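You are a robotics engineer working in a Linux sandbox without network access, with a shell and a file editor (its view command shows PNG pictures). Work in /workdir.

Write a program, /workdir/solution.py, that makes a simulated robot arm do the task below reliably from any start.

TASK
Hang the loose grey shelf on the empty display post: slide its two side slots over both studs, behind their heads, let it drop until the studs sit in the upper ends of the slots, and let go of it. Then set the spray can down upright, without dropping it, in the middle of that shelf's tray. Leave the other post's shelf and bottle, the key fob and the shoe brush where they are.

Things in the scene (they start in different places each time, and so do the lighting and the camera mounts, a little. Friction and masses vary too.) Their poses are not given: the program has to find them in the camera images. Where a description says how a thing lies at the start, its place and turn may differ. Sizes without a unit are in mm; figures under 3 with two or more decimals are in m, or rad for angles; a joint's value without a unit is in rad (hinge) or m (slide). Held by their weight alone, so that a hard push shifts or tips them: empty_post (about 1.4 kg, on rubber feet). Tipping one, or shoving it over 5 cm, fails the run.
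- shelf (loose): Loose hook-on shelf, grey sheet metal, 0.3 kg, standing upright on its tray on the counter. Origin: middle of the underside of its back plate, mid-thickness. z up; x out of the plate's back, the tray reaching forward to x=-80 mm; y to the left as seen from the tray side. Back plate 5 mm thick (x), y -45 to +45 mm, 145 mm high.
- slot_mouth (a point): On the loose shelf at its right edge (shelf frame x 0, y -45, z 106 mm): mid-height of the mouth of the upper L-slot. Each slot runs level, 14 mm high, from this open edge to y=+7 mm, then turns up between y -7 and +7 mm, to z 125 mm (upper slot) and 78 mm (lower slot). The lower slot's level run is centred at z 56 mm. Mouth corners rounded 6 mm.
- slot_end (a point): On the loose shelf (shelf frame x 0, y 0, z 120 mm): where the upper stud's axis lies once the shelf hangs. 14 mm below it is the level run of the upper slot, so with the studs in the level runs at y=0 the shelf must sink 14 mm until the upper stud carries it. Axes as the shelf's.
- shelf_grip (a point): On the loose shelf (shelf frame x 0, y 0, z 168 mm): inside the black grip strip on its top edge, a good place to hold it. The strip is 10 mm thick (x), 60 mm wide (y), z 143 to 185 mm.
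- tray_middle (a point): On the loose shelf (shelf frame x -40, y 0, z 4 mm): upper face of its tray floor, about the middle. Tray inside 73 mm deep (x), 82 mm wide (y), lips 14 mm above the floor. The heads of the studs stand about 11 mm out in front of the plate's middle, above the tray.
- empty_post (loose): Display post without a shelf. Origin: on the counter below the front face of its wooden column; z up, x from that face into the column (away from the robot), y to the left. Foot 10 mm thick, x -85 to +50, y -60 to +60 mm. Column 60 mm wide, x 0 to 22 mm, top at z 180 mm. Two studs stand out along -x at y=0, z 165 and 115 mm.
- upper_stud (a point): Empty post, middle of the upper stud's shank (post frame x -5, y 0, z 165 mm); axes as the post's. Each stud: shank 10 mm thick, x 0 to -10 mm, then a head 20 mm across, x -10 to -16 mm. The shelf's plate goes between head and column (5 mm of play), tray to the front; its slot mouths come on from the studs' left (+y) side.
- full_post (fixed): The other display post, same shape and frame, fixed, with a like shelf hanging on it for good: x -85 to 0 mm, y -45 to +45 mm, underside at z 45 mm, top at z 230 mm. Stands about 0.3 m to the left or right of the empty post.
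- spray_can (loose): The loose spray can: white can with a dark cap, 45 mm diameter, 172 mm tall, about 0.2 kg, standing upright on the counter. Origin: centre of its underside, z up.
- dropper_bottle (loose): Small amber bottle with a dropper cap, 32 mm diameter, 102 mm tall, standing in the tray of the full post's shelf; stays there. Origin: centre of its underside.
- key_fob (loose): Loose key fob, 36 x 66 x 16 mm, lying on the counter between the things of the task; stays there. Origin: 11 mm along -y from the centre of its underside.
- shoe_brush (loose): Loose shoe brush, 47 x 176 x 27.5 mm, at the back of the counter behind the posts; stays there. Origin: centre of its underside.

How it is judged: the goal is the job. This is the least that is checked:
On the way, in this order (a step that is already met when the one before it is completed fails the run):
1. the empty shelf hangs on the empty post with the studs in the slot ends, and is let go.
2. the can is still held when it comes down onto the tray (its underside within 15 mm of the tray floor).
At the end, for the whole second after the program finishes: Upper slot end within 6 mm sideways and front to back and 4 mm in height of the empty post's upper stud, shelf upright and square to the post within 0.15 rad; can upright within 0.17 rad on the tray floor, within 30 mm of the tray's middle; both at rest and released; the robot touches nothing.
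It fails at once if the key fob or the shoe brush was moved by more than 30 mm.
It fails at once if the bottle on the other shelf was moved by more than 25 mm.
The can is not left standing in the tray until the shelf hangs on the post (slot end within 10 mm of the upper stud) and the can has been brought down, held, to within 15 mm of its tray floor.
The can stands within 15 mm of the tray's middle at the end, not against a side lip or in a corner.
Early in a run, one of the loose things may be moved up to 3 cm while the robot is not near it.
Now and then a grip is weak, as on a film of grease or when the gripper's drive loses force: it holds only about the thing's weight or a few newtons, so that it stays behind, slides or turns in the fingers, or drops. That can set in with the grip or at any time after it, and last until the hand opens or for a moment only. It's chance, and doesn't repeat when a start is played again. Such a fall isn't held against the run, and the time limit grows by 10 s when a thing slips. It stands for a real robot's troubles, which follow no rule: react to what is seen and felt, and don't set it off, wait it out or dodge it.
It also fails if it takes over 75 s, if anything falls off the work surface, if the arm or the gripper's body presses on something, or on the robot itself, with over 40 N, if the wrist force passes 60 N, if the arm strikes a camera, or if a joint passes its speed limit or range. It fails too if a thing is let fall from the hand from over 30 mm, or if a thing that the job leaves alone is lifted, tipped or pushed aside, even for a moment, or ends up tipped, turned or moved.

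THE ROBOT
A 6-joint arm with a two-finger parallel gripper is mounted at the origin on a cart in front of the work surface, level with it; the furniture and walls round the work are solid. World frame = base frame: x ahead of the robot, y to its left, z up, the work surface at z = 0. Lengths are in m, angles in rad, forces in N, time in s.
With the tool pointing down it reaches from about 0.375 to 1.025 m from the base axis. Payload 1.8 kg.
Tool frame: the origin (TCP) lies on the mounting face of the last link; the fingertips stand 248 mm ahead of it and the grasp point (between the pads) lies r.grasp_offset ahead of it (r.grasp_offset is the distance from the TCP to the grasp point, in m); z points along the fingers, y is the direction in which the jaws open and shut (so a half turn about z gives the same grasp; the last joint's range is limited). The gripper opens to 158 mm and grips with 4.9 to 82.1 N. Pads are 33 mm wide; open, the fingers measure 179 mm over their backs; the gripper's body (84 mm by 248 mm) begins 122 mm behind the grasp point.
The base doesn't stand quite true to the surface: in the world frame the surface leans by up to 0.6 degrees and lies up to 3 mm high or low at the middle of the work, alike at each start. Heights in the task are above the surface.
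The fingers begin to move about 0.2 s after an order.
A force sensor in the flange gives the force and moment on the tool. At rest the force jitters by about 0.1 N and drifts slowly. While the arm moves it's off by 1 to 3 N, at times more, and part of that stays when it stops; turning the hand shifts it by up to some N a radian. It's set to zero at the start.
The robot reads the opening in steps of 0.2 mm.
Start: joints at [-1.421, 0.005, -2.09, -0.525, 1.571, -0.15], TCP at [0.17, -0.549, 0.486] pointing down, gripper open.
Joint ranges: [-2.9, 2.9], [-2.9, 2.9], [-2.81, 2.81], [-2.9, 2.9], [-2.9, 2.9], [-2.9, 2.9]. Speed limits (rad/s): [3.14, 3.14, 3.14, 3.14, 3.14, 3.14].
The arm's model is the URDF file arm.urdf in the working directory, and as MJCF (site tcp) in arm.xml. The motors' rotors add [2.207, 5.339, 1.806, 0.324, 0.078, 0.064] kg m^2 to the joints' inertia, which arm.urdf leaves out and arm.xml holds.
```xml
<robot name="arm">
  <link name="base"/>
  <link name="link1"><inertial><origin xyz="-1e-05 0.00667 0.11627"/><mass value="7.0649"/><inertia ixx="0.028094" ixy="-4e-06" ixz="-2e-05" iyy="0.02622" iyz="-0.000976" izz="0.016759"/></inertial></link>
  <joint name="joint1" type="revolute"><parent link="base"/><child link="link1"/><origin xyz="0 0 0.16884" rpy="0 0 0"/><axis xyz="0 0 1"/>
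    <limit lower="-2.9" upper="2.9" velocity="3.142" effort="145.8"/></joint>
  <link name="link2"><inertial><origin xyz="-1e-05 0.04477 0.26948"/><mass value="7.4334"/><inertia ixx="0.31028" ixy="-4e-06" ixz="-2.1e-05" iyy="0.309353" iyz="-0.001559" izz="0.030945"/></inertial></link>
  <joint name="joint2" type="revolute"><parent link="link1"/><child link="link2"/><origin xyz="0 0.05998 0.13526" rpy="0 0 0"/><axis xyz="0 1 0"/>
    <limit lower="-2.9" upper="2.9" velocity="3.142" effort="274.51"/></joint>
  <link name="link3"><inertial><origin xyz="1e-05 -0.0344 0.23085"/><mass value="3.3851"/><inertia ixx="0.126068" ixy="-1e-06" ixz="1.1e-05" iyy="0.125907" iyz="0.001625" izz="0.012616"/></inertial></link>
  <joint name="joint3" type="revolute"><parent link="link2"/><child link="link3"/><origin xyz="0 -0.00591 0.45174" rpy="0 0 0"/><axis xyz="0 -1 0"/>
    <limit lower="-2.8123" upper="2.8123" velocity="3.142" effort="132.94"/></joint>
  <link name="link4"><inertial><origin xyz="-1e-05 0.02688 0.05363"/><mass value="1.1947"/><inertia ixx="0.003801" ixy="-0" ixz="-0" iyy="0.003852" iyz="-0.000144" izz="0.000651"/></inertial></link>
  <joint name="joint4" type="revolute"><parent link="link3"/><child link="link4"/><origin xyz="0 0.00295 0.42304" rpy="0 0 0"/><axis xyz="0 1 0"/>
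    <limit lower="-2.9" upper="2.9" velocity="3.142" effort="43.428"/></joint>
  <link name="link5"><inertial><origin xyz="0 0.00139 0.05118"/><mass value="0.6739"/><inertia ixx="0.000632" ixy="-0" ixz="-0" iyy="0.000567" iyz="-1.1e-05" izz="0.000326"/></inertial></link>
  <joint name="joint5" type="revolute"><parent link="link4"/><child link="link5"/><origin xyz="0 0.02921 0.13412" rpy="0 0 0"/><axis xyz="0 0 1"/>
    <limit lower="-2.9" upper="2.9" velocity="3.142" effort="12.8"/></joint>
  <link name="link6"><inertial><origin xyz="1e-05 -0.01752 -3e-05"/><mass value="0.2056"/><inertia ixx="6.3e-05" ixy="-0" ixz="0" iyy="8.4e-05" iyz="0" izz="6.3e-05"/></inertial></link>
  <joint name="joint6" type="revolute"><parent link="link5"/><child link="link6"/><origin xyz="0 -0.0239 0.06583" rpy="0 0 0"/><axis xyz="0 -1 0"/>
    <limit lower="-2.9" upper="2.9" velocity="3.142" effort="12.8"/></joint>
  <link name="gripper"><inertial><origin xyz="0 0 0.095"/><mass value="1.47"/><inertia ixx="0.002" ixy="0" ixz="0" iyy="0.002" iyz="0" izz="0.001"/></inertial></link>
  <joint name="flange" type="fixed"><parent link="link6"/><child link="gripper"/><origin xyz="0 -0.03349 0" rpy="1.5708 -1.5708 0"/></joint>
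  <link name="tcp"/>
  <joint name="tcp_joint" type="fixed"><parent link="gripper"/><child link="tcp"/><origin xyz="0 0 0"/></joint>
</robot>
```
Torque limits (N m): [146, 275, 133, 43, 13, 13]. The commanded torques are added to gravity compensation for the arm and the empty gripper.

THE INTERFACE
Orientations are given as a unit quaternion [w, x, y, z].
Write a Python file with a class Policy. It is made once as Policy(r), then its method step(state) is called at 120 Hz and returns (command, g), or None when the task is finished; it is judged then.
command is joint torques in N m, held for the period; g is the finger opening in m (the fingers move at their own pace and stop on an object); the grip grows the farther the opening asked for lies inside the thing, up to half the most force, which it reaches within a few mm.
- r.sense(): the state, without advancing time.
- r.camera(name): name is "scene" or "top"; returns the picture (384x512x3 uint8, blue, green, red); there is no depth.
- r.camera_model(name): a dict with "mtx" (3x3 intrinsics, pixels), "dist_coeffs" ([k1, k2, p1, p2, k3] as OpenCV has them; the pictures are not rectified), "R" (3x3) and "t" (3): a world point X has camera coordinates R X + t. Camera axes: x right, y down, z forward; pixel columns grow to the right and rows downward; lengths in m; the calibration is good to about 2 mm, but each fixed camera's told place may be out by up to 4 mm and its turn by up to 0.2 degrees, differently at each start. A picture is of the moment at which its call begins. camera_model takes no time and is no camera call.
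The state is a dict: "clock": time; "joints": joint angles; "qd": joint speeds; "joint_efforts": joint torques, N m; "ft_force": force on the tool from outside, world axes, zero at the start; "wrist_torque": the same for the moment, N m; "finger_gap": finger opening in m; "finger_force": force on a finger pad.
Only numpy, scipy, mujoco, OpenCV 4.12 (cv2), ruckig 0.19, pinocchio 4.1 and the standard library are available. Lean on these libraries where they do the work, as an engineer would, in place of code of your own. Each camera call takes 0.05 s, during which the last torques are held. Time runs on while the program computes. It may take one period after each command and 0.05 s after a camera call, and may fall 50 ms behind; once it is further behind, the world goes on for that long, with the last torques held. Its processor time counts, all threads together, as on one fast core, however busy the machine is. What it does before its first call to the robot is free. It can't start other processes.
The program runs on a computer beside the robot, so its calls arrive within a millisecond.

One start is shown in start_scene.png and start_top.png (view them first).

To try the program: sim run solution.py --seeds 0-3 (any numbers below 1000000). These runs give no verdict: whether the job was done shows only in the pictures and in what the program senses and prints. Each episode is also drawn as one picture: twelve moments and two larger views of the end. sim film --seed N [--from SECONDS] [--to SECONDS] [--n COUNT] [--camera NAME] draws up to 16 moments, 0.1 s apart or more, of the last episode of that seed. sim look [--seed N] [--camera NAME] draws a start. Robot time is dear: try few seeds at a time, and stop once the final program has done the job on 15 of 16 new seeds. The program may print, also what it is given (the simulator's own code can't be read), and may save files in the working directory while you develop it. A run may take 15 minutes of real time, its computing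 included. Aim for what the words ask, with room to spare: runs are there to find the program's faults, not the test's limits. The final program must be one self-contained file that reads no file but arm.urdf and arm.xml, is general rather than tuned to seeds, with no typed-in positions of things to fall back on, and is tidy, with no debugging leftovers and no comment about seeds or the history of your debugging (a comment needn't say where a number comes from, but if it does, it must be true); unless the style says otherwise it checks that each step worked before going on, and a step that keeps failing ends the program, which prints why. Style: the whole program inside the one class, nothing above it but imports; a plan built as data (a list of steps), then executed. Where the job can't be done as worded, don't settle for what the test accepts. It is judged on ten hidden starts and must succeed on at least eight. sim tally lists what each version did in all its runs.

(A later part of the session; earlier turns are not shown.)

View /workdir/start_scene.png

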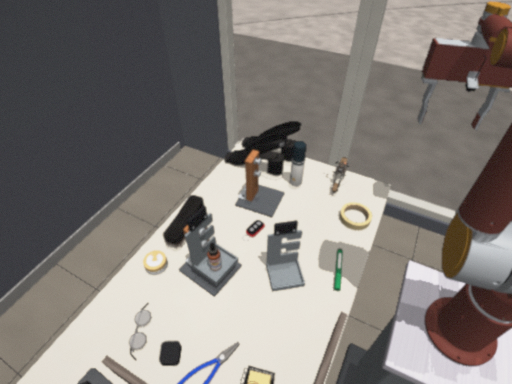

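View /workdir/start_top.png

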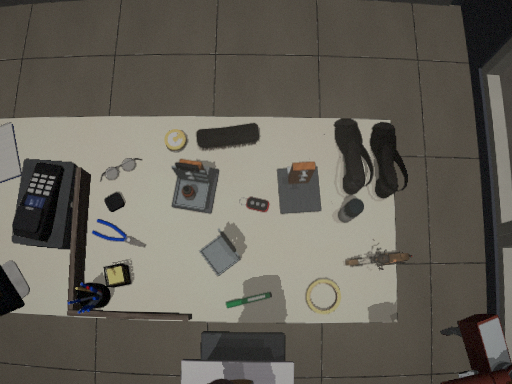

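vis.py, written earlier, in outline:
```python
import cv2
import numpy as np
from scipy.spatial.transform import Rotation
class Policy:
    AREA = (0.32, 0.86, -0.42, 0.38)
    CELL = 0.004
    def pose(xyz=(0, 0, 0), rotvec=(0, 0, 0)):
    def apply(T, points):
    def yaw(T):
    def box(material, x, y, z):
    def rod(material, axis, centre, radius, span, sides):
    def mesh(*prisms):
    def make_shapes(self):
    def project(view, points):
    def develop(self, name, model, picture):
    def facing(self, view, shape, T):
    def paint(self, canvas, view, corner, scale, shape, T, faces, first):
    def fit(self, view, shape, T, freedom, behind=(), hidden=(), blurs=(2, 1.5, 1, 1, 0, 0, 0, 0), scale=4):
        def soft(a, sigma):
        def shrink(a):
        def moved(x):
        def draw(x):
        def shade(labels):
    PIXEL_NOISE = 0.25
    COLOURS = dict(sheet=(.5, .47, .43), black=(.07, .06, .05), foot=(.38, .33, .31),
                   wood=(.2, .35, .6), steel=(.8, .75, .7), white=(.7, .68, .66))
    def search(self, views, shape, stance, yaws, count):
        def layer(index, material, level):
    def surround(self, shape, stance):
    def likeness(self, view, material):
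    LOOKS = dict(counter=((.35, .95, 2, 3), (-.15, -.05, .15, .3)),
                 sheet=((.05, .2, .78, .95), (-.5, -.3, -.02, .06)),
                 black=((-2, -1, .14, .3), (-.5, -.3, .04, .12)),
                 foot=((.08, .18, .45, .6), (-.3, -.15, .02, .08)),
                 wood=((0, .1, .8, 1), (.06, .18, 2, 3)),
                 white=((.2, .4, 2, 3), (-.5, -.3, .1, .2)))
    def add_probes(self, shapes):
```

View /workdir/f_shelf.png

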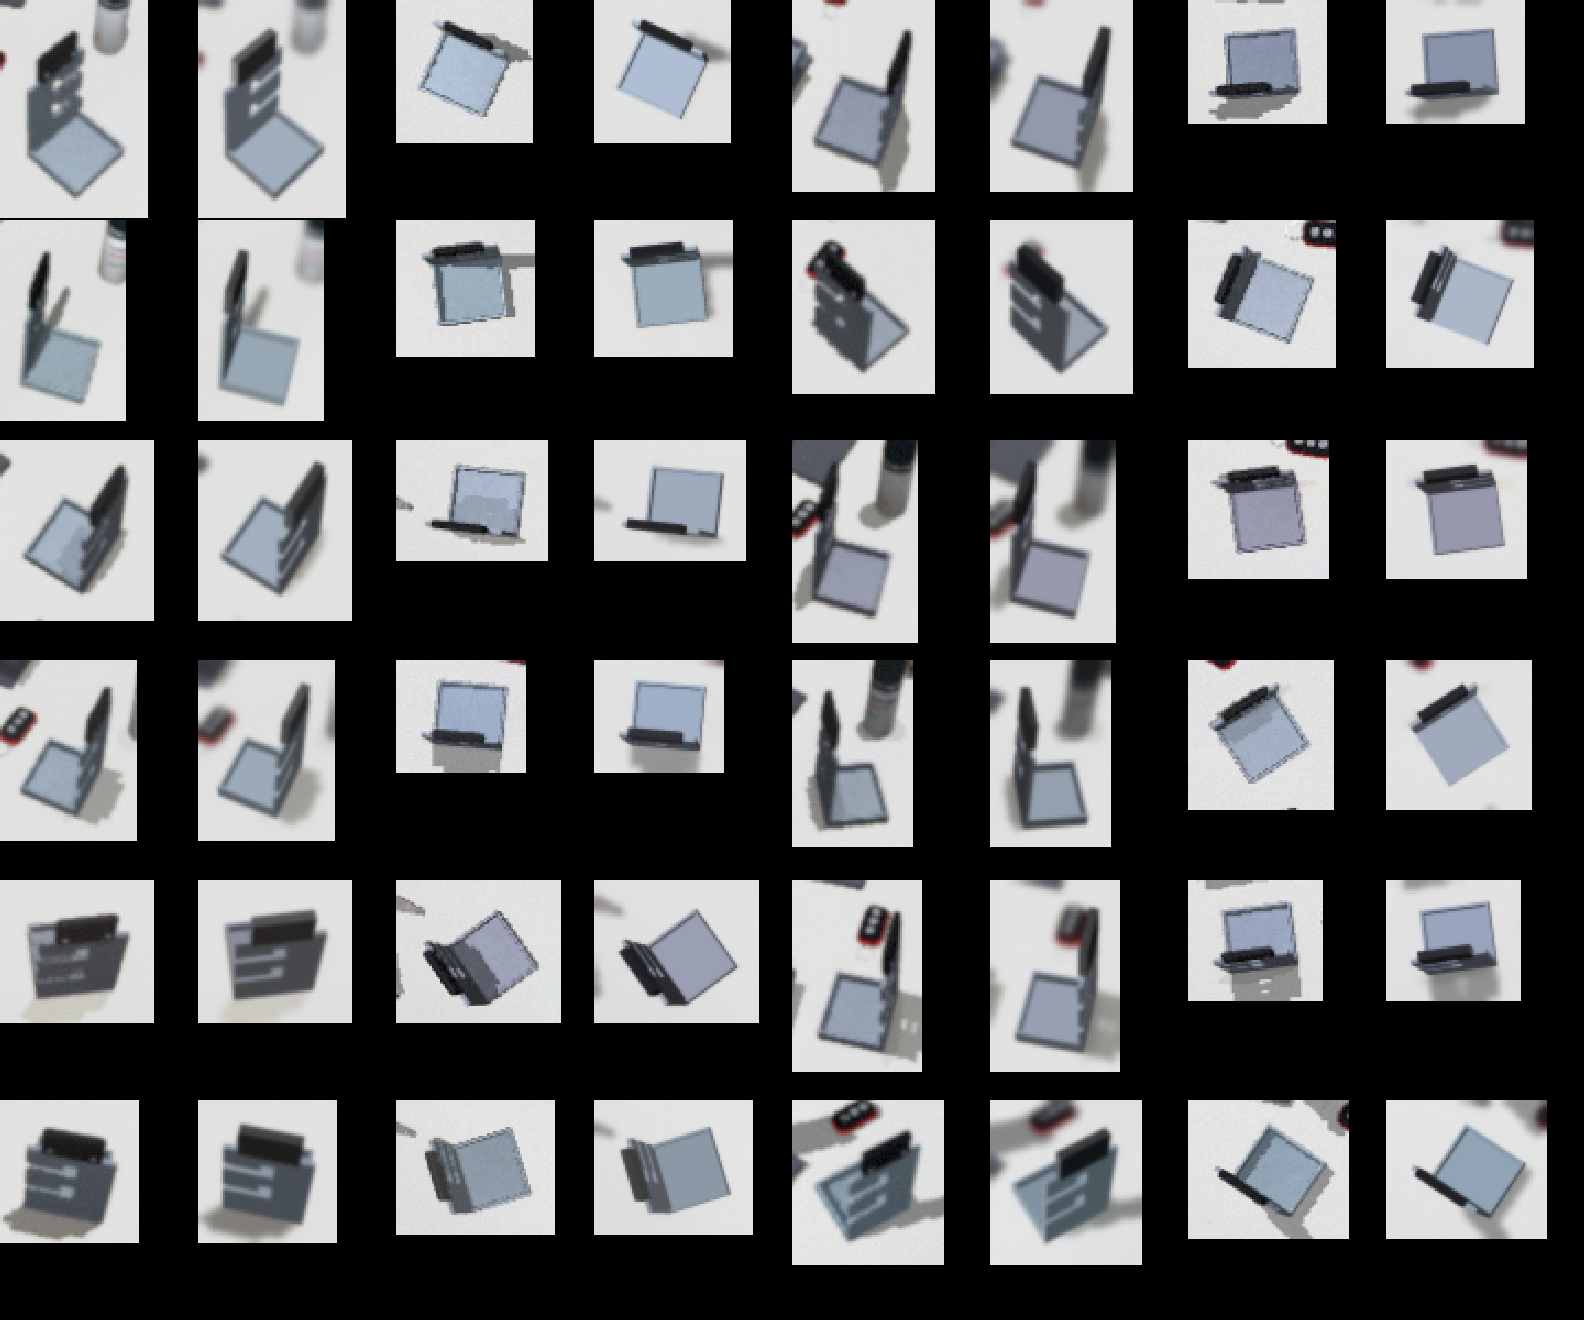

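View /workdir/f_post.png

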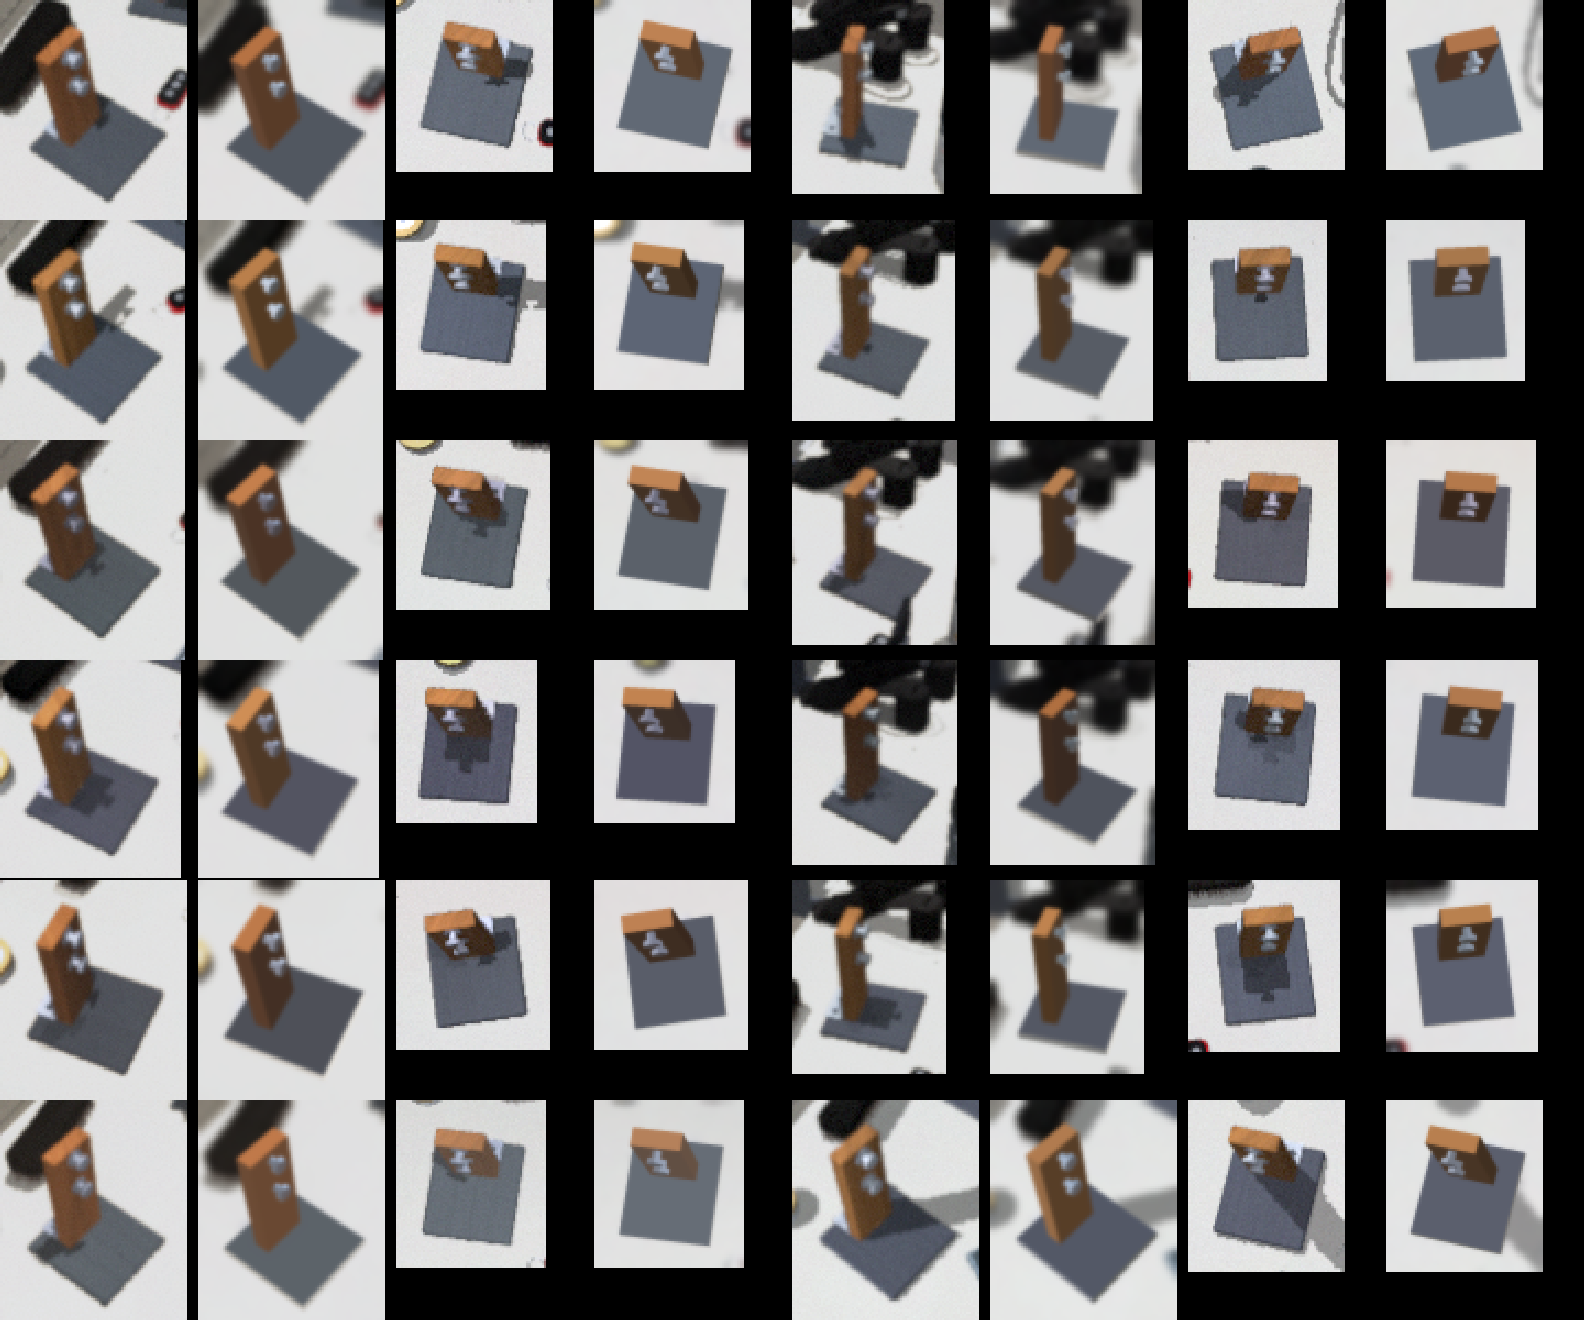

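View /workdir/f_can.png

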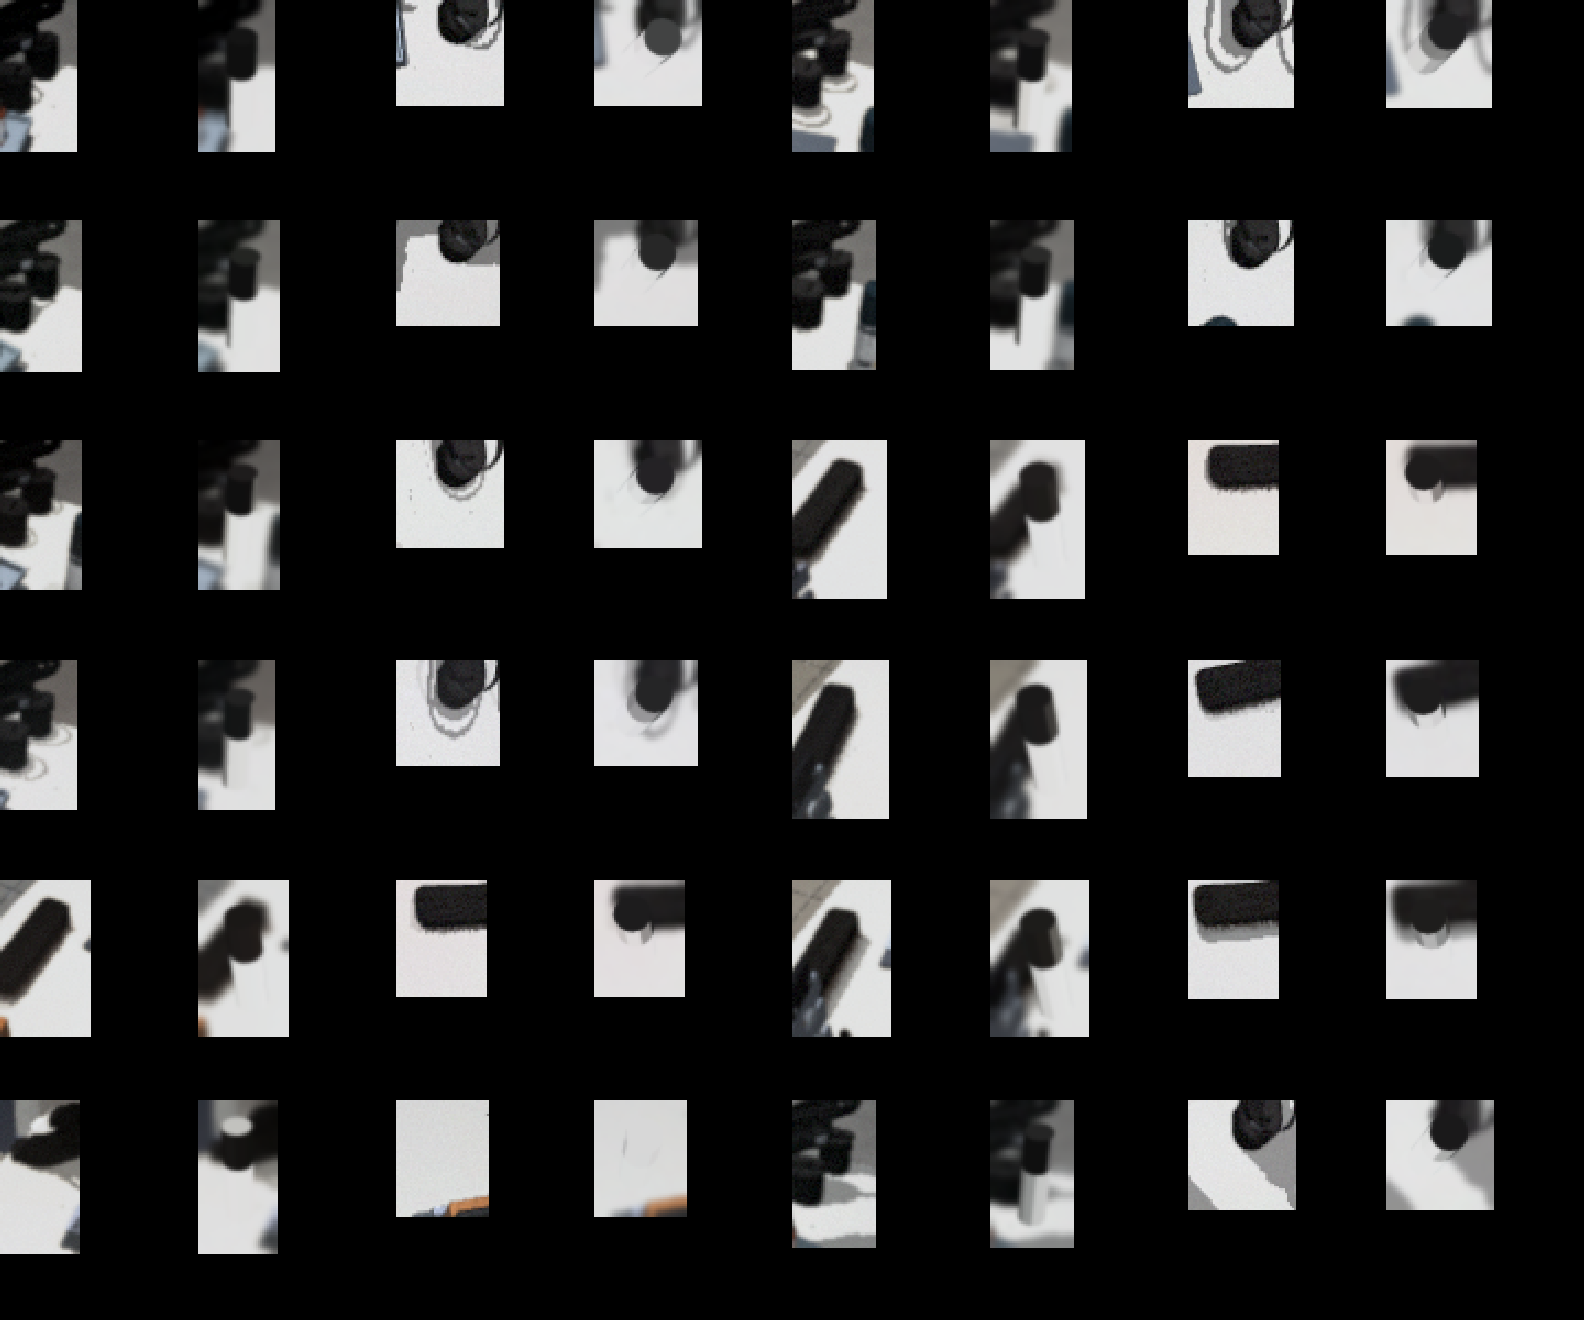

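```bash
cd /workdir; cat > tv2.py <<'E'
import pickle,time,numpy as np,cv2,sys
from vis import Policy
np.set_printoptions(precision=2,suppress=True,linewidth=170)
P=Policy();S=P.make_shapes();P.add_probes(S)
fr=np.diag([.02,.02,0,0,0,.2])[[0,1,5]]
rows=[]
caps=[(285,252),(798-504,207),(1306-1008,260),(370,563-378),(848-504,596-378),(1255-1008,620-378),(245,1018-756),(806-504,1000-756),(1312-1008,1033-756),(298,1397-1134),(830-504,1373-1134),(1345-1008,1404-1134)]
for s in range(12):
    d=pickle.load(open(f'data/s{s}.pkl','rb'))
    V=[P.develop(c,d[c+'_m'],d[c][0]) for c in('scene','top')]
    u,v=int(caps[s][0]/1.8+130),int(caps[s][1]/1.8+110); c=V[1]['image'][v-3:v+4,u-3:u+4].reshape(-1,3)
    ray=V[1]['R'].T@np.r_[cv2.undistortPoints(np.float64([[[u,v]]]),V[1]['mtx'],V[1]['dist_coeffs'])[0,0],1]; X=V[1]['eye']+ray*(.172-V[1]['eye'][2])/ray[2]
    f=lambda z:(lambda p:V[0]['image'][p[1]-2:p[1]+3,p[0]-2:p[0]+3].mean((0,1)))(P.project(V[0],[[X[0],X[1],z]])[0].astype(int))
    print(s,X,c.mean(0),c.std(0),f(.165),f(.125),f(.06),f(.02))
    if s in(0,8,11):
        T=P.search(V,S['shelf'],np.eye(4),np.arange(36)*np.pi/18,1)[0][1]; row=[]
        for v in V:
            P.fit(v,S['shelf'],T,np.diag([.02,.02,.004,.01,.01,.2]),blurs=(2,1.5,1,1)+(0,)*10,scale=8)
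            for a in P.dbg[:2]:
                im=np.zeros((84,60,3),np.uint8);a=np.clip(a*230+15,0,255)[5:89,5:65];im[:a.shape[0],:a.shape[1]]=a;row.append(cv2.resize(im,None,fx=6,fy=6,interpolation=cv2.INTER_NEAREST))
        rows.append(np.hstack(row))
cv2.imwrite('z1.png',np.vstack(rows))
E
python tv2.py; sim film --seed 0 --from 0 --to 0.1 --n 1
```

View /workdir/z1.png

View /workdir/pics/film_14_0.png

```text
0 [ 0.45 -0.13  0.17] [0.23 0.18 0.1 ] [0.02 0.02 0.02] [0.18 0.15 0.1 ] [0.12 0.1  0.07] [0.79 0.77 0.75] [0.7  0.69 0.68]
1 [ 0.48 -0.16  0.17] [0.23 0.18 0.11] [0.02 0.01 0.02] [0.2  0.16 0.09] [0.08 0.06 0.02] [0.56 0.56 0.56] [0.58 0.58 0.57]
2 [ 0.42 -0.15  0.17] [0.22 0.18 0.1 ] [0.02 0.02 0.02] [0.24 0.21 0.14] [0.13 0.1  0.03] [0.79 0.77 0.74] [0.8  0.79 0.81]
3 [ 0.53 -0.26  0.17] [0.23 0.18 0.11] [0.02 0.02 0.02] [0.2  0.16 0.09] [0.07 0.05 0.01] [0.6  0.59 0.58] [0.46 0.45 0.44]
4 [ 0.5  -0.23  0.17] [0.23 0.18 0.11] [0.02 0.02 0.02] [0.16 0.13 0.08] [0.07 0.06 0.05] [0.62 0.62 0.61] [0.51 0.51 0.51]
5 [ 0.45 -0.09  0.17] [0.24 0.19 0.12] [0.02 0.02 0.02] [0.23 0.19 0.12] [0.05 0.03 0.01] [0.48 0.48 0.48] [0.44 0.44 0.44]
6 [ 0.42 -0.1   0.17] [0.25 0.21 0.16] [0.02 0.02 0.02] [0.25 0.21 0.16] [0.16 0.15 0.14] [0.54 0.52 0.51] [0.55 0.54 0.55]
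7 [ 0.44 -0.18  0.17] [0.23 0.18 0.1 ] [0.02 0.02 0.03] [0.19 0.16 0.1 ] [0.07 0.07 0.05] [0.4  0.39 0.38] [0.4  0.39 0.39]
8 [ 0.41 -0.17  0.17] [0.23 0.18 0.11] [0.02 0.02 0.02] [0.19 0.16 0.12] [0.11 0.1  0.1 ] [0.69 0.69 0.69] [0.54 0.54 0.55]
9 [ 0.43 -0.15  0.17] [0.23 0.18 0.11] [0.02 0.01 0.02] [0.24 0.2  0.14] [0.07 0.05 0.01] [0.59 0.59 0.57] [0.52 0.52 0.51]
10 [ 0.45 -0.22  0.17] [0.31 0.28 0.24] [0.02 0.01 0.01] [0.15 0.12 0.08] [0.08 0.07 0.06] [0.58 0.58 0.57] [0.59 0.58 0.58]
11 [ 0.43 -0.21  0.17] [0.22 0.17 0.1 ] [0.02 0.02 0.02] [0.2  0.15 0.07] [0.14 0.1  0.04] [0.93 0.89 0.86] [0.64 0.62 0.6 ]
picture: /workdir/pics/part_0_0.png
```

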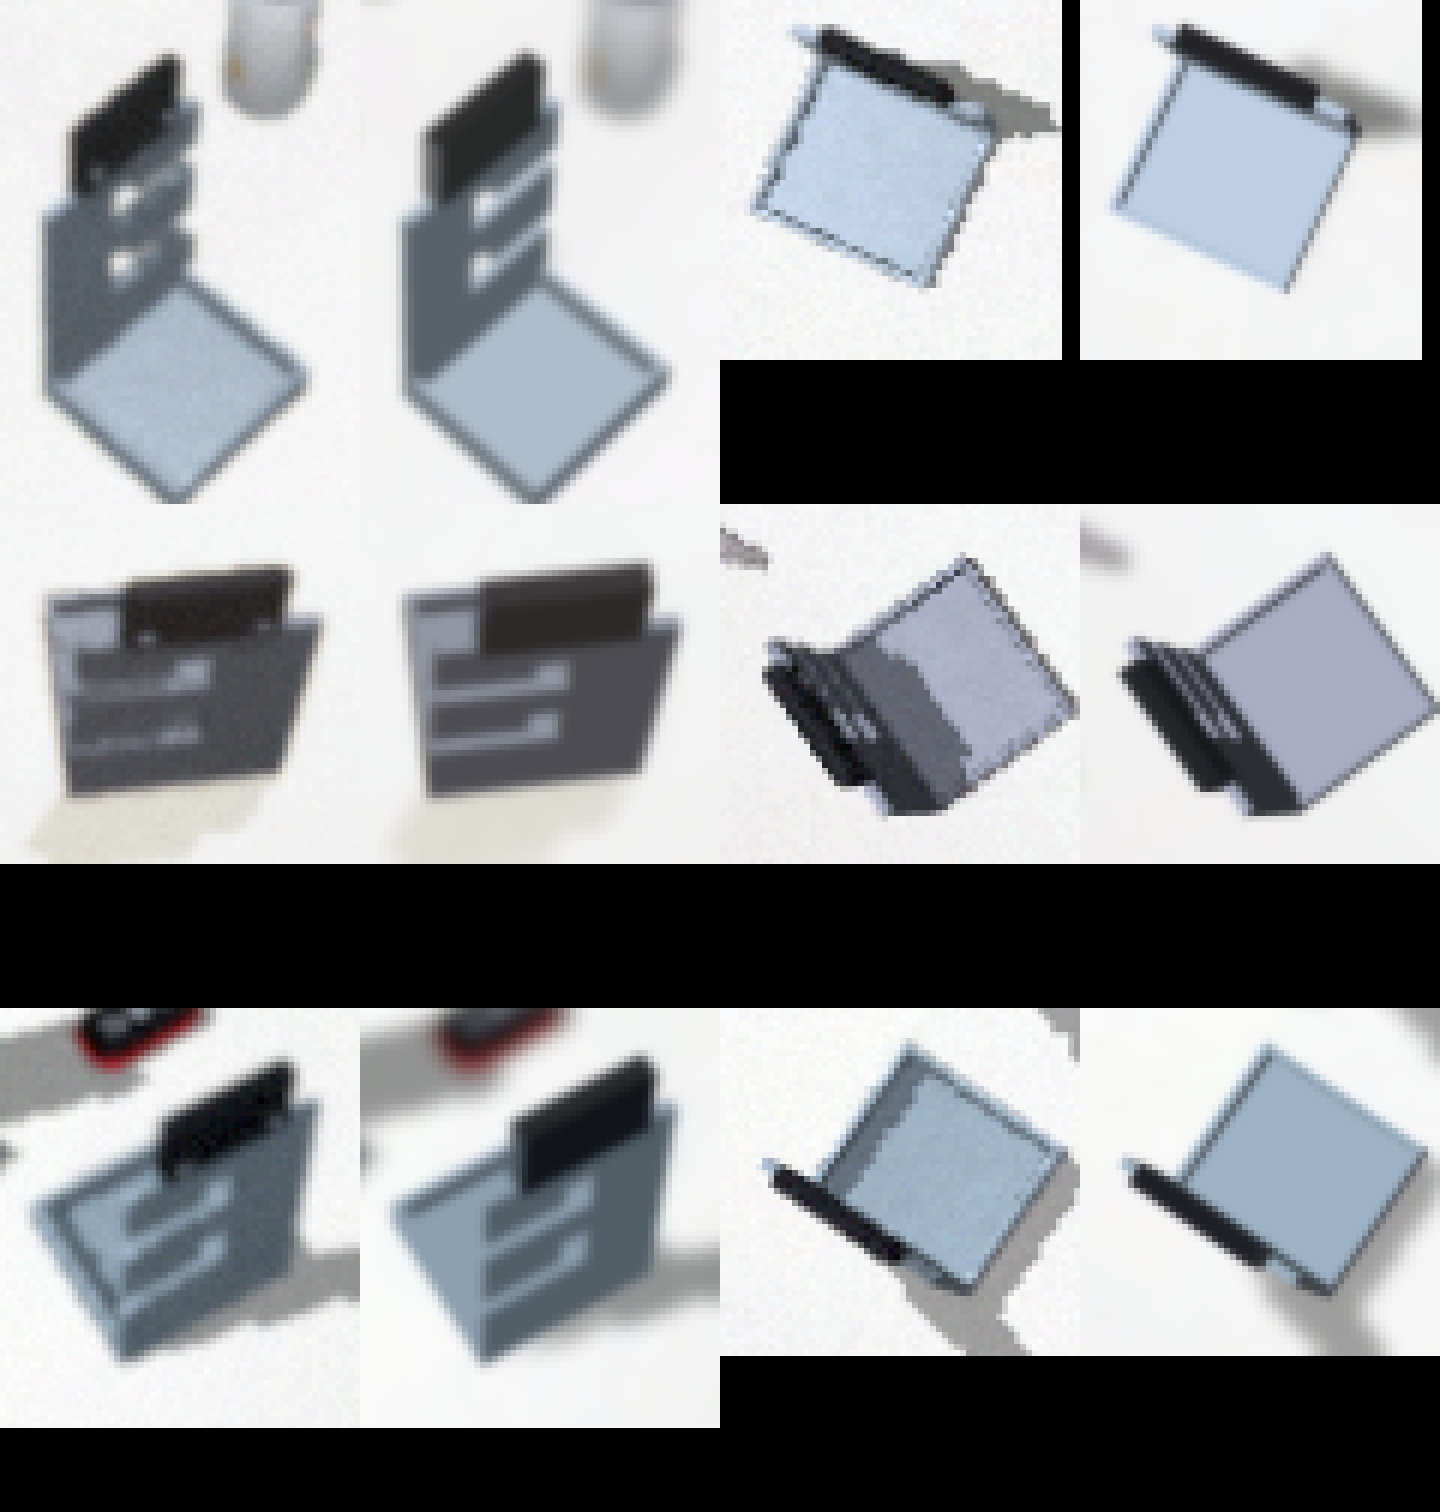

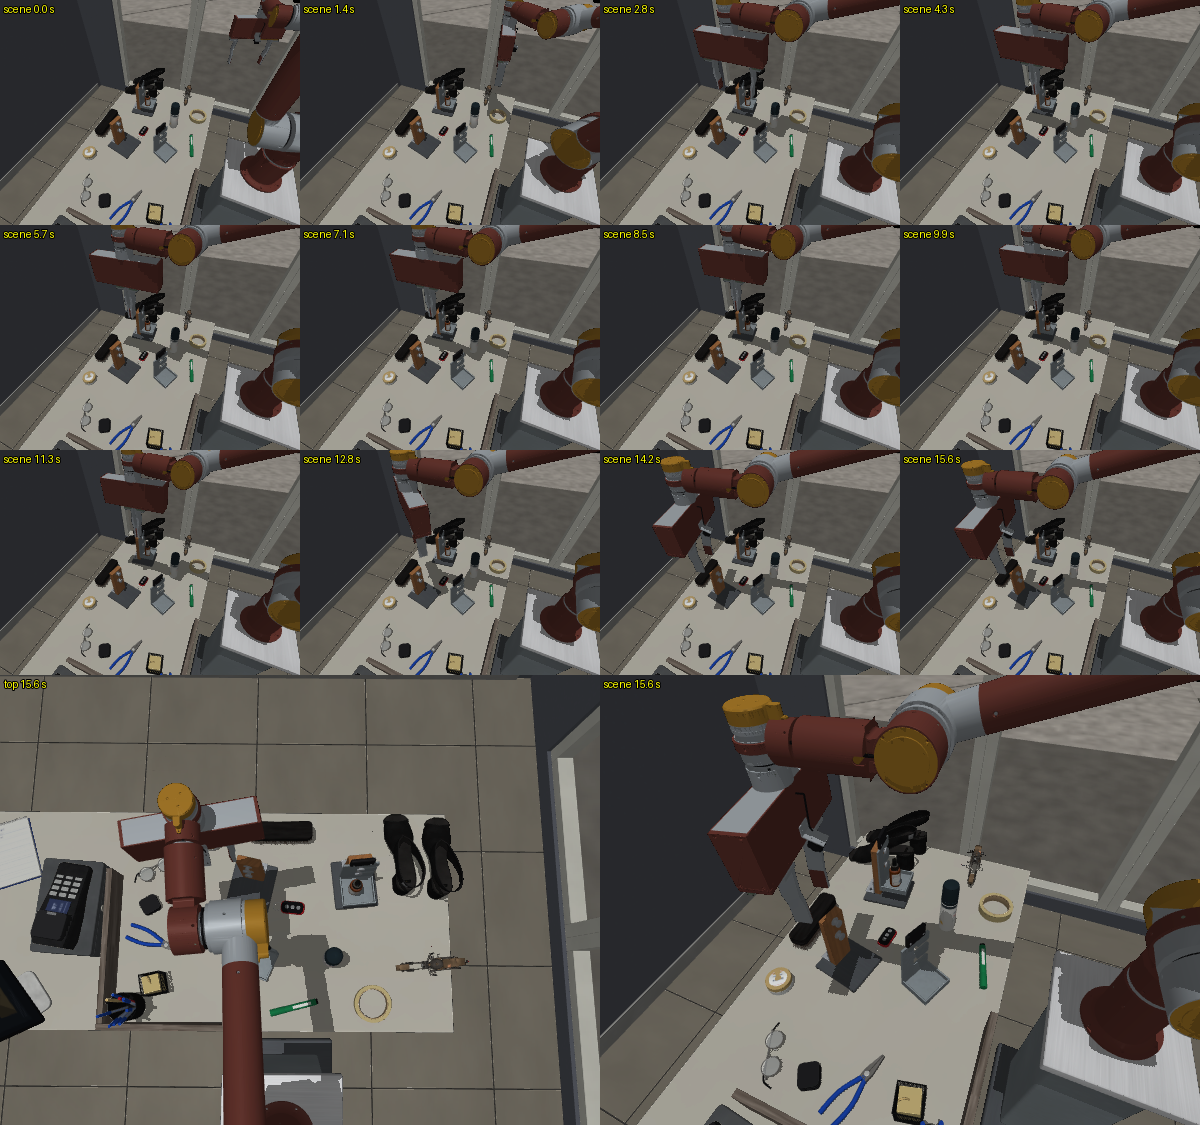

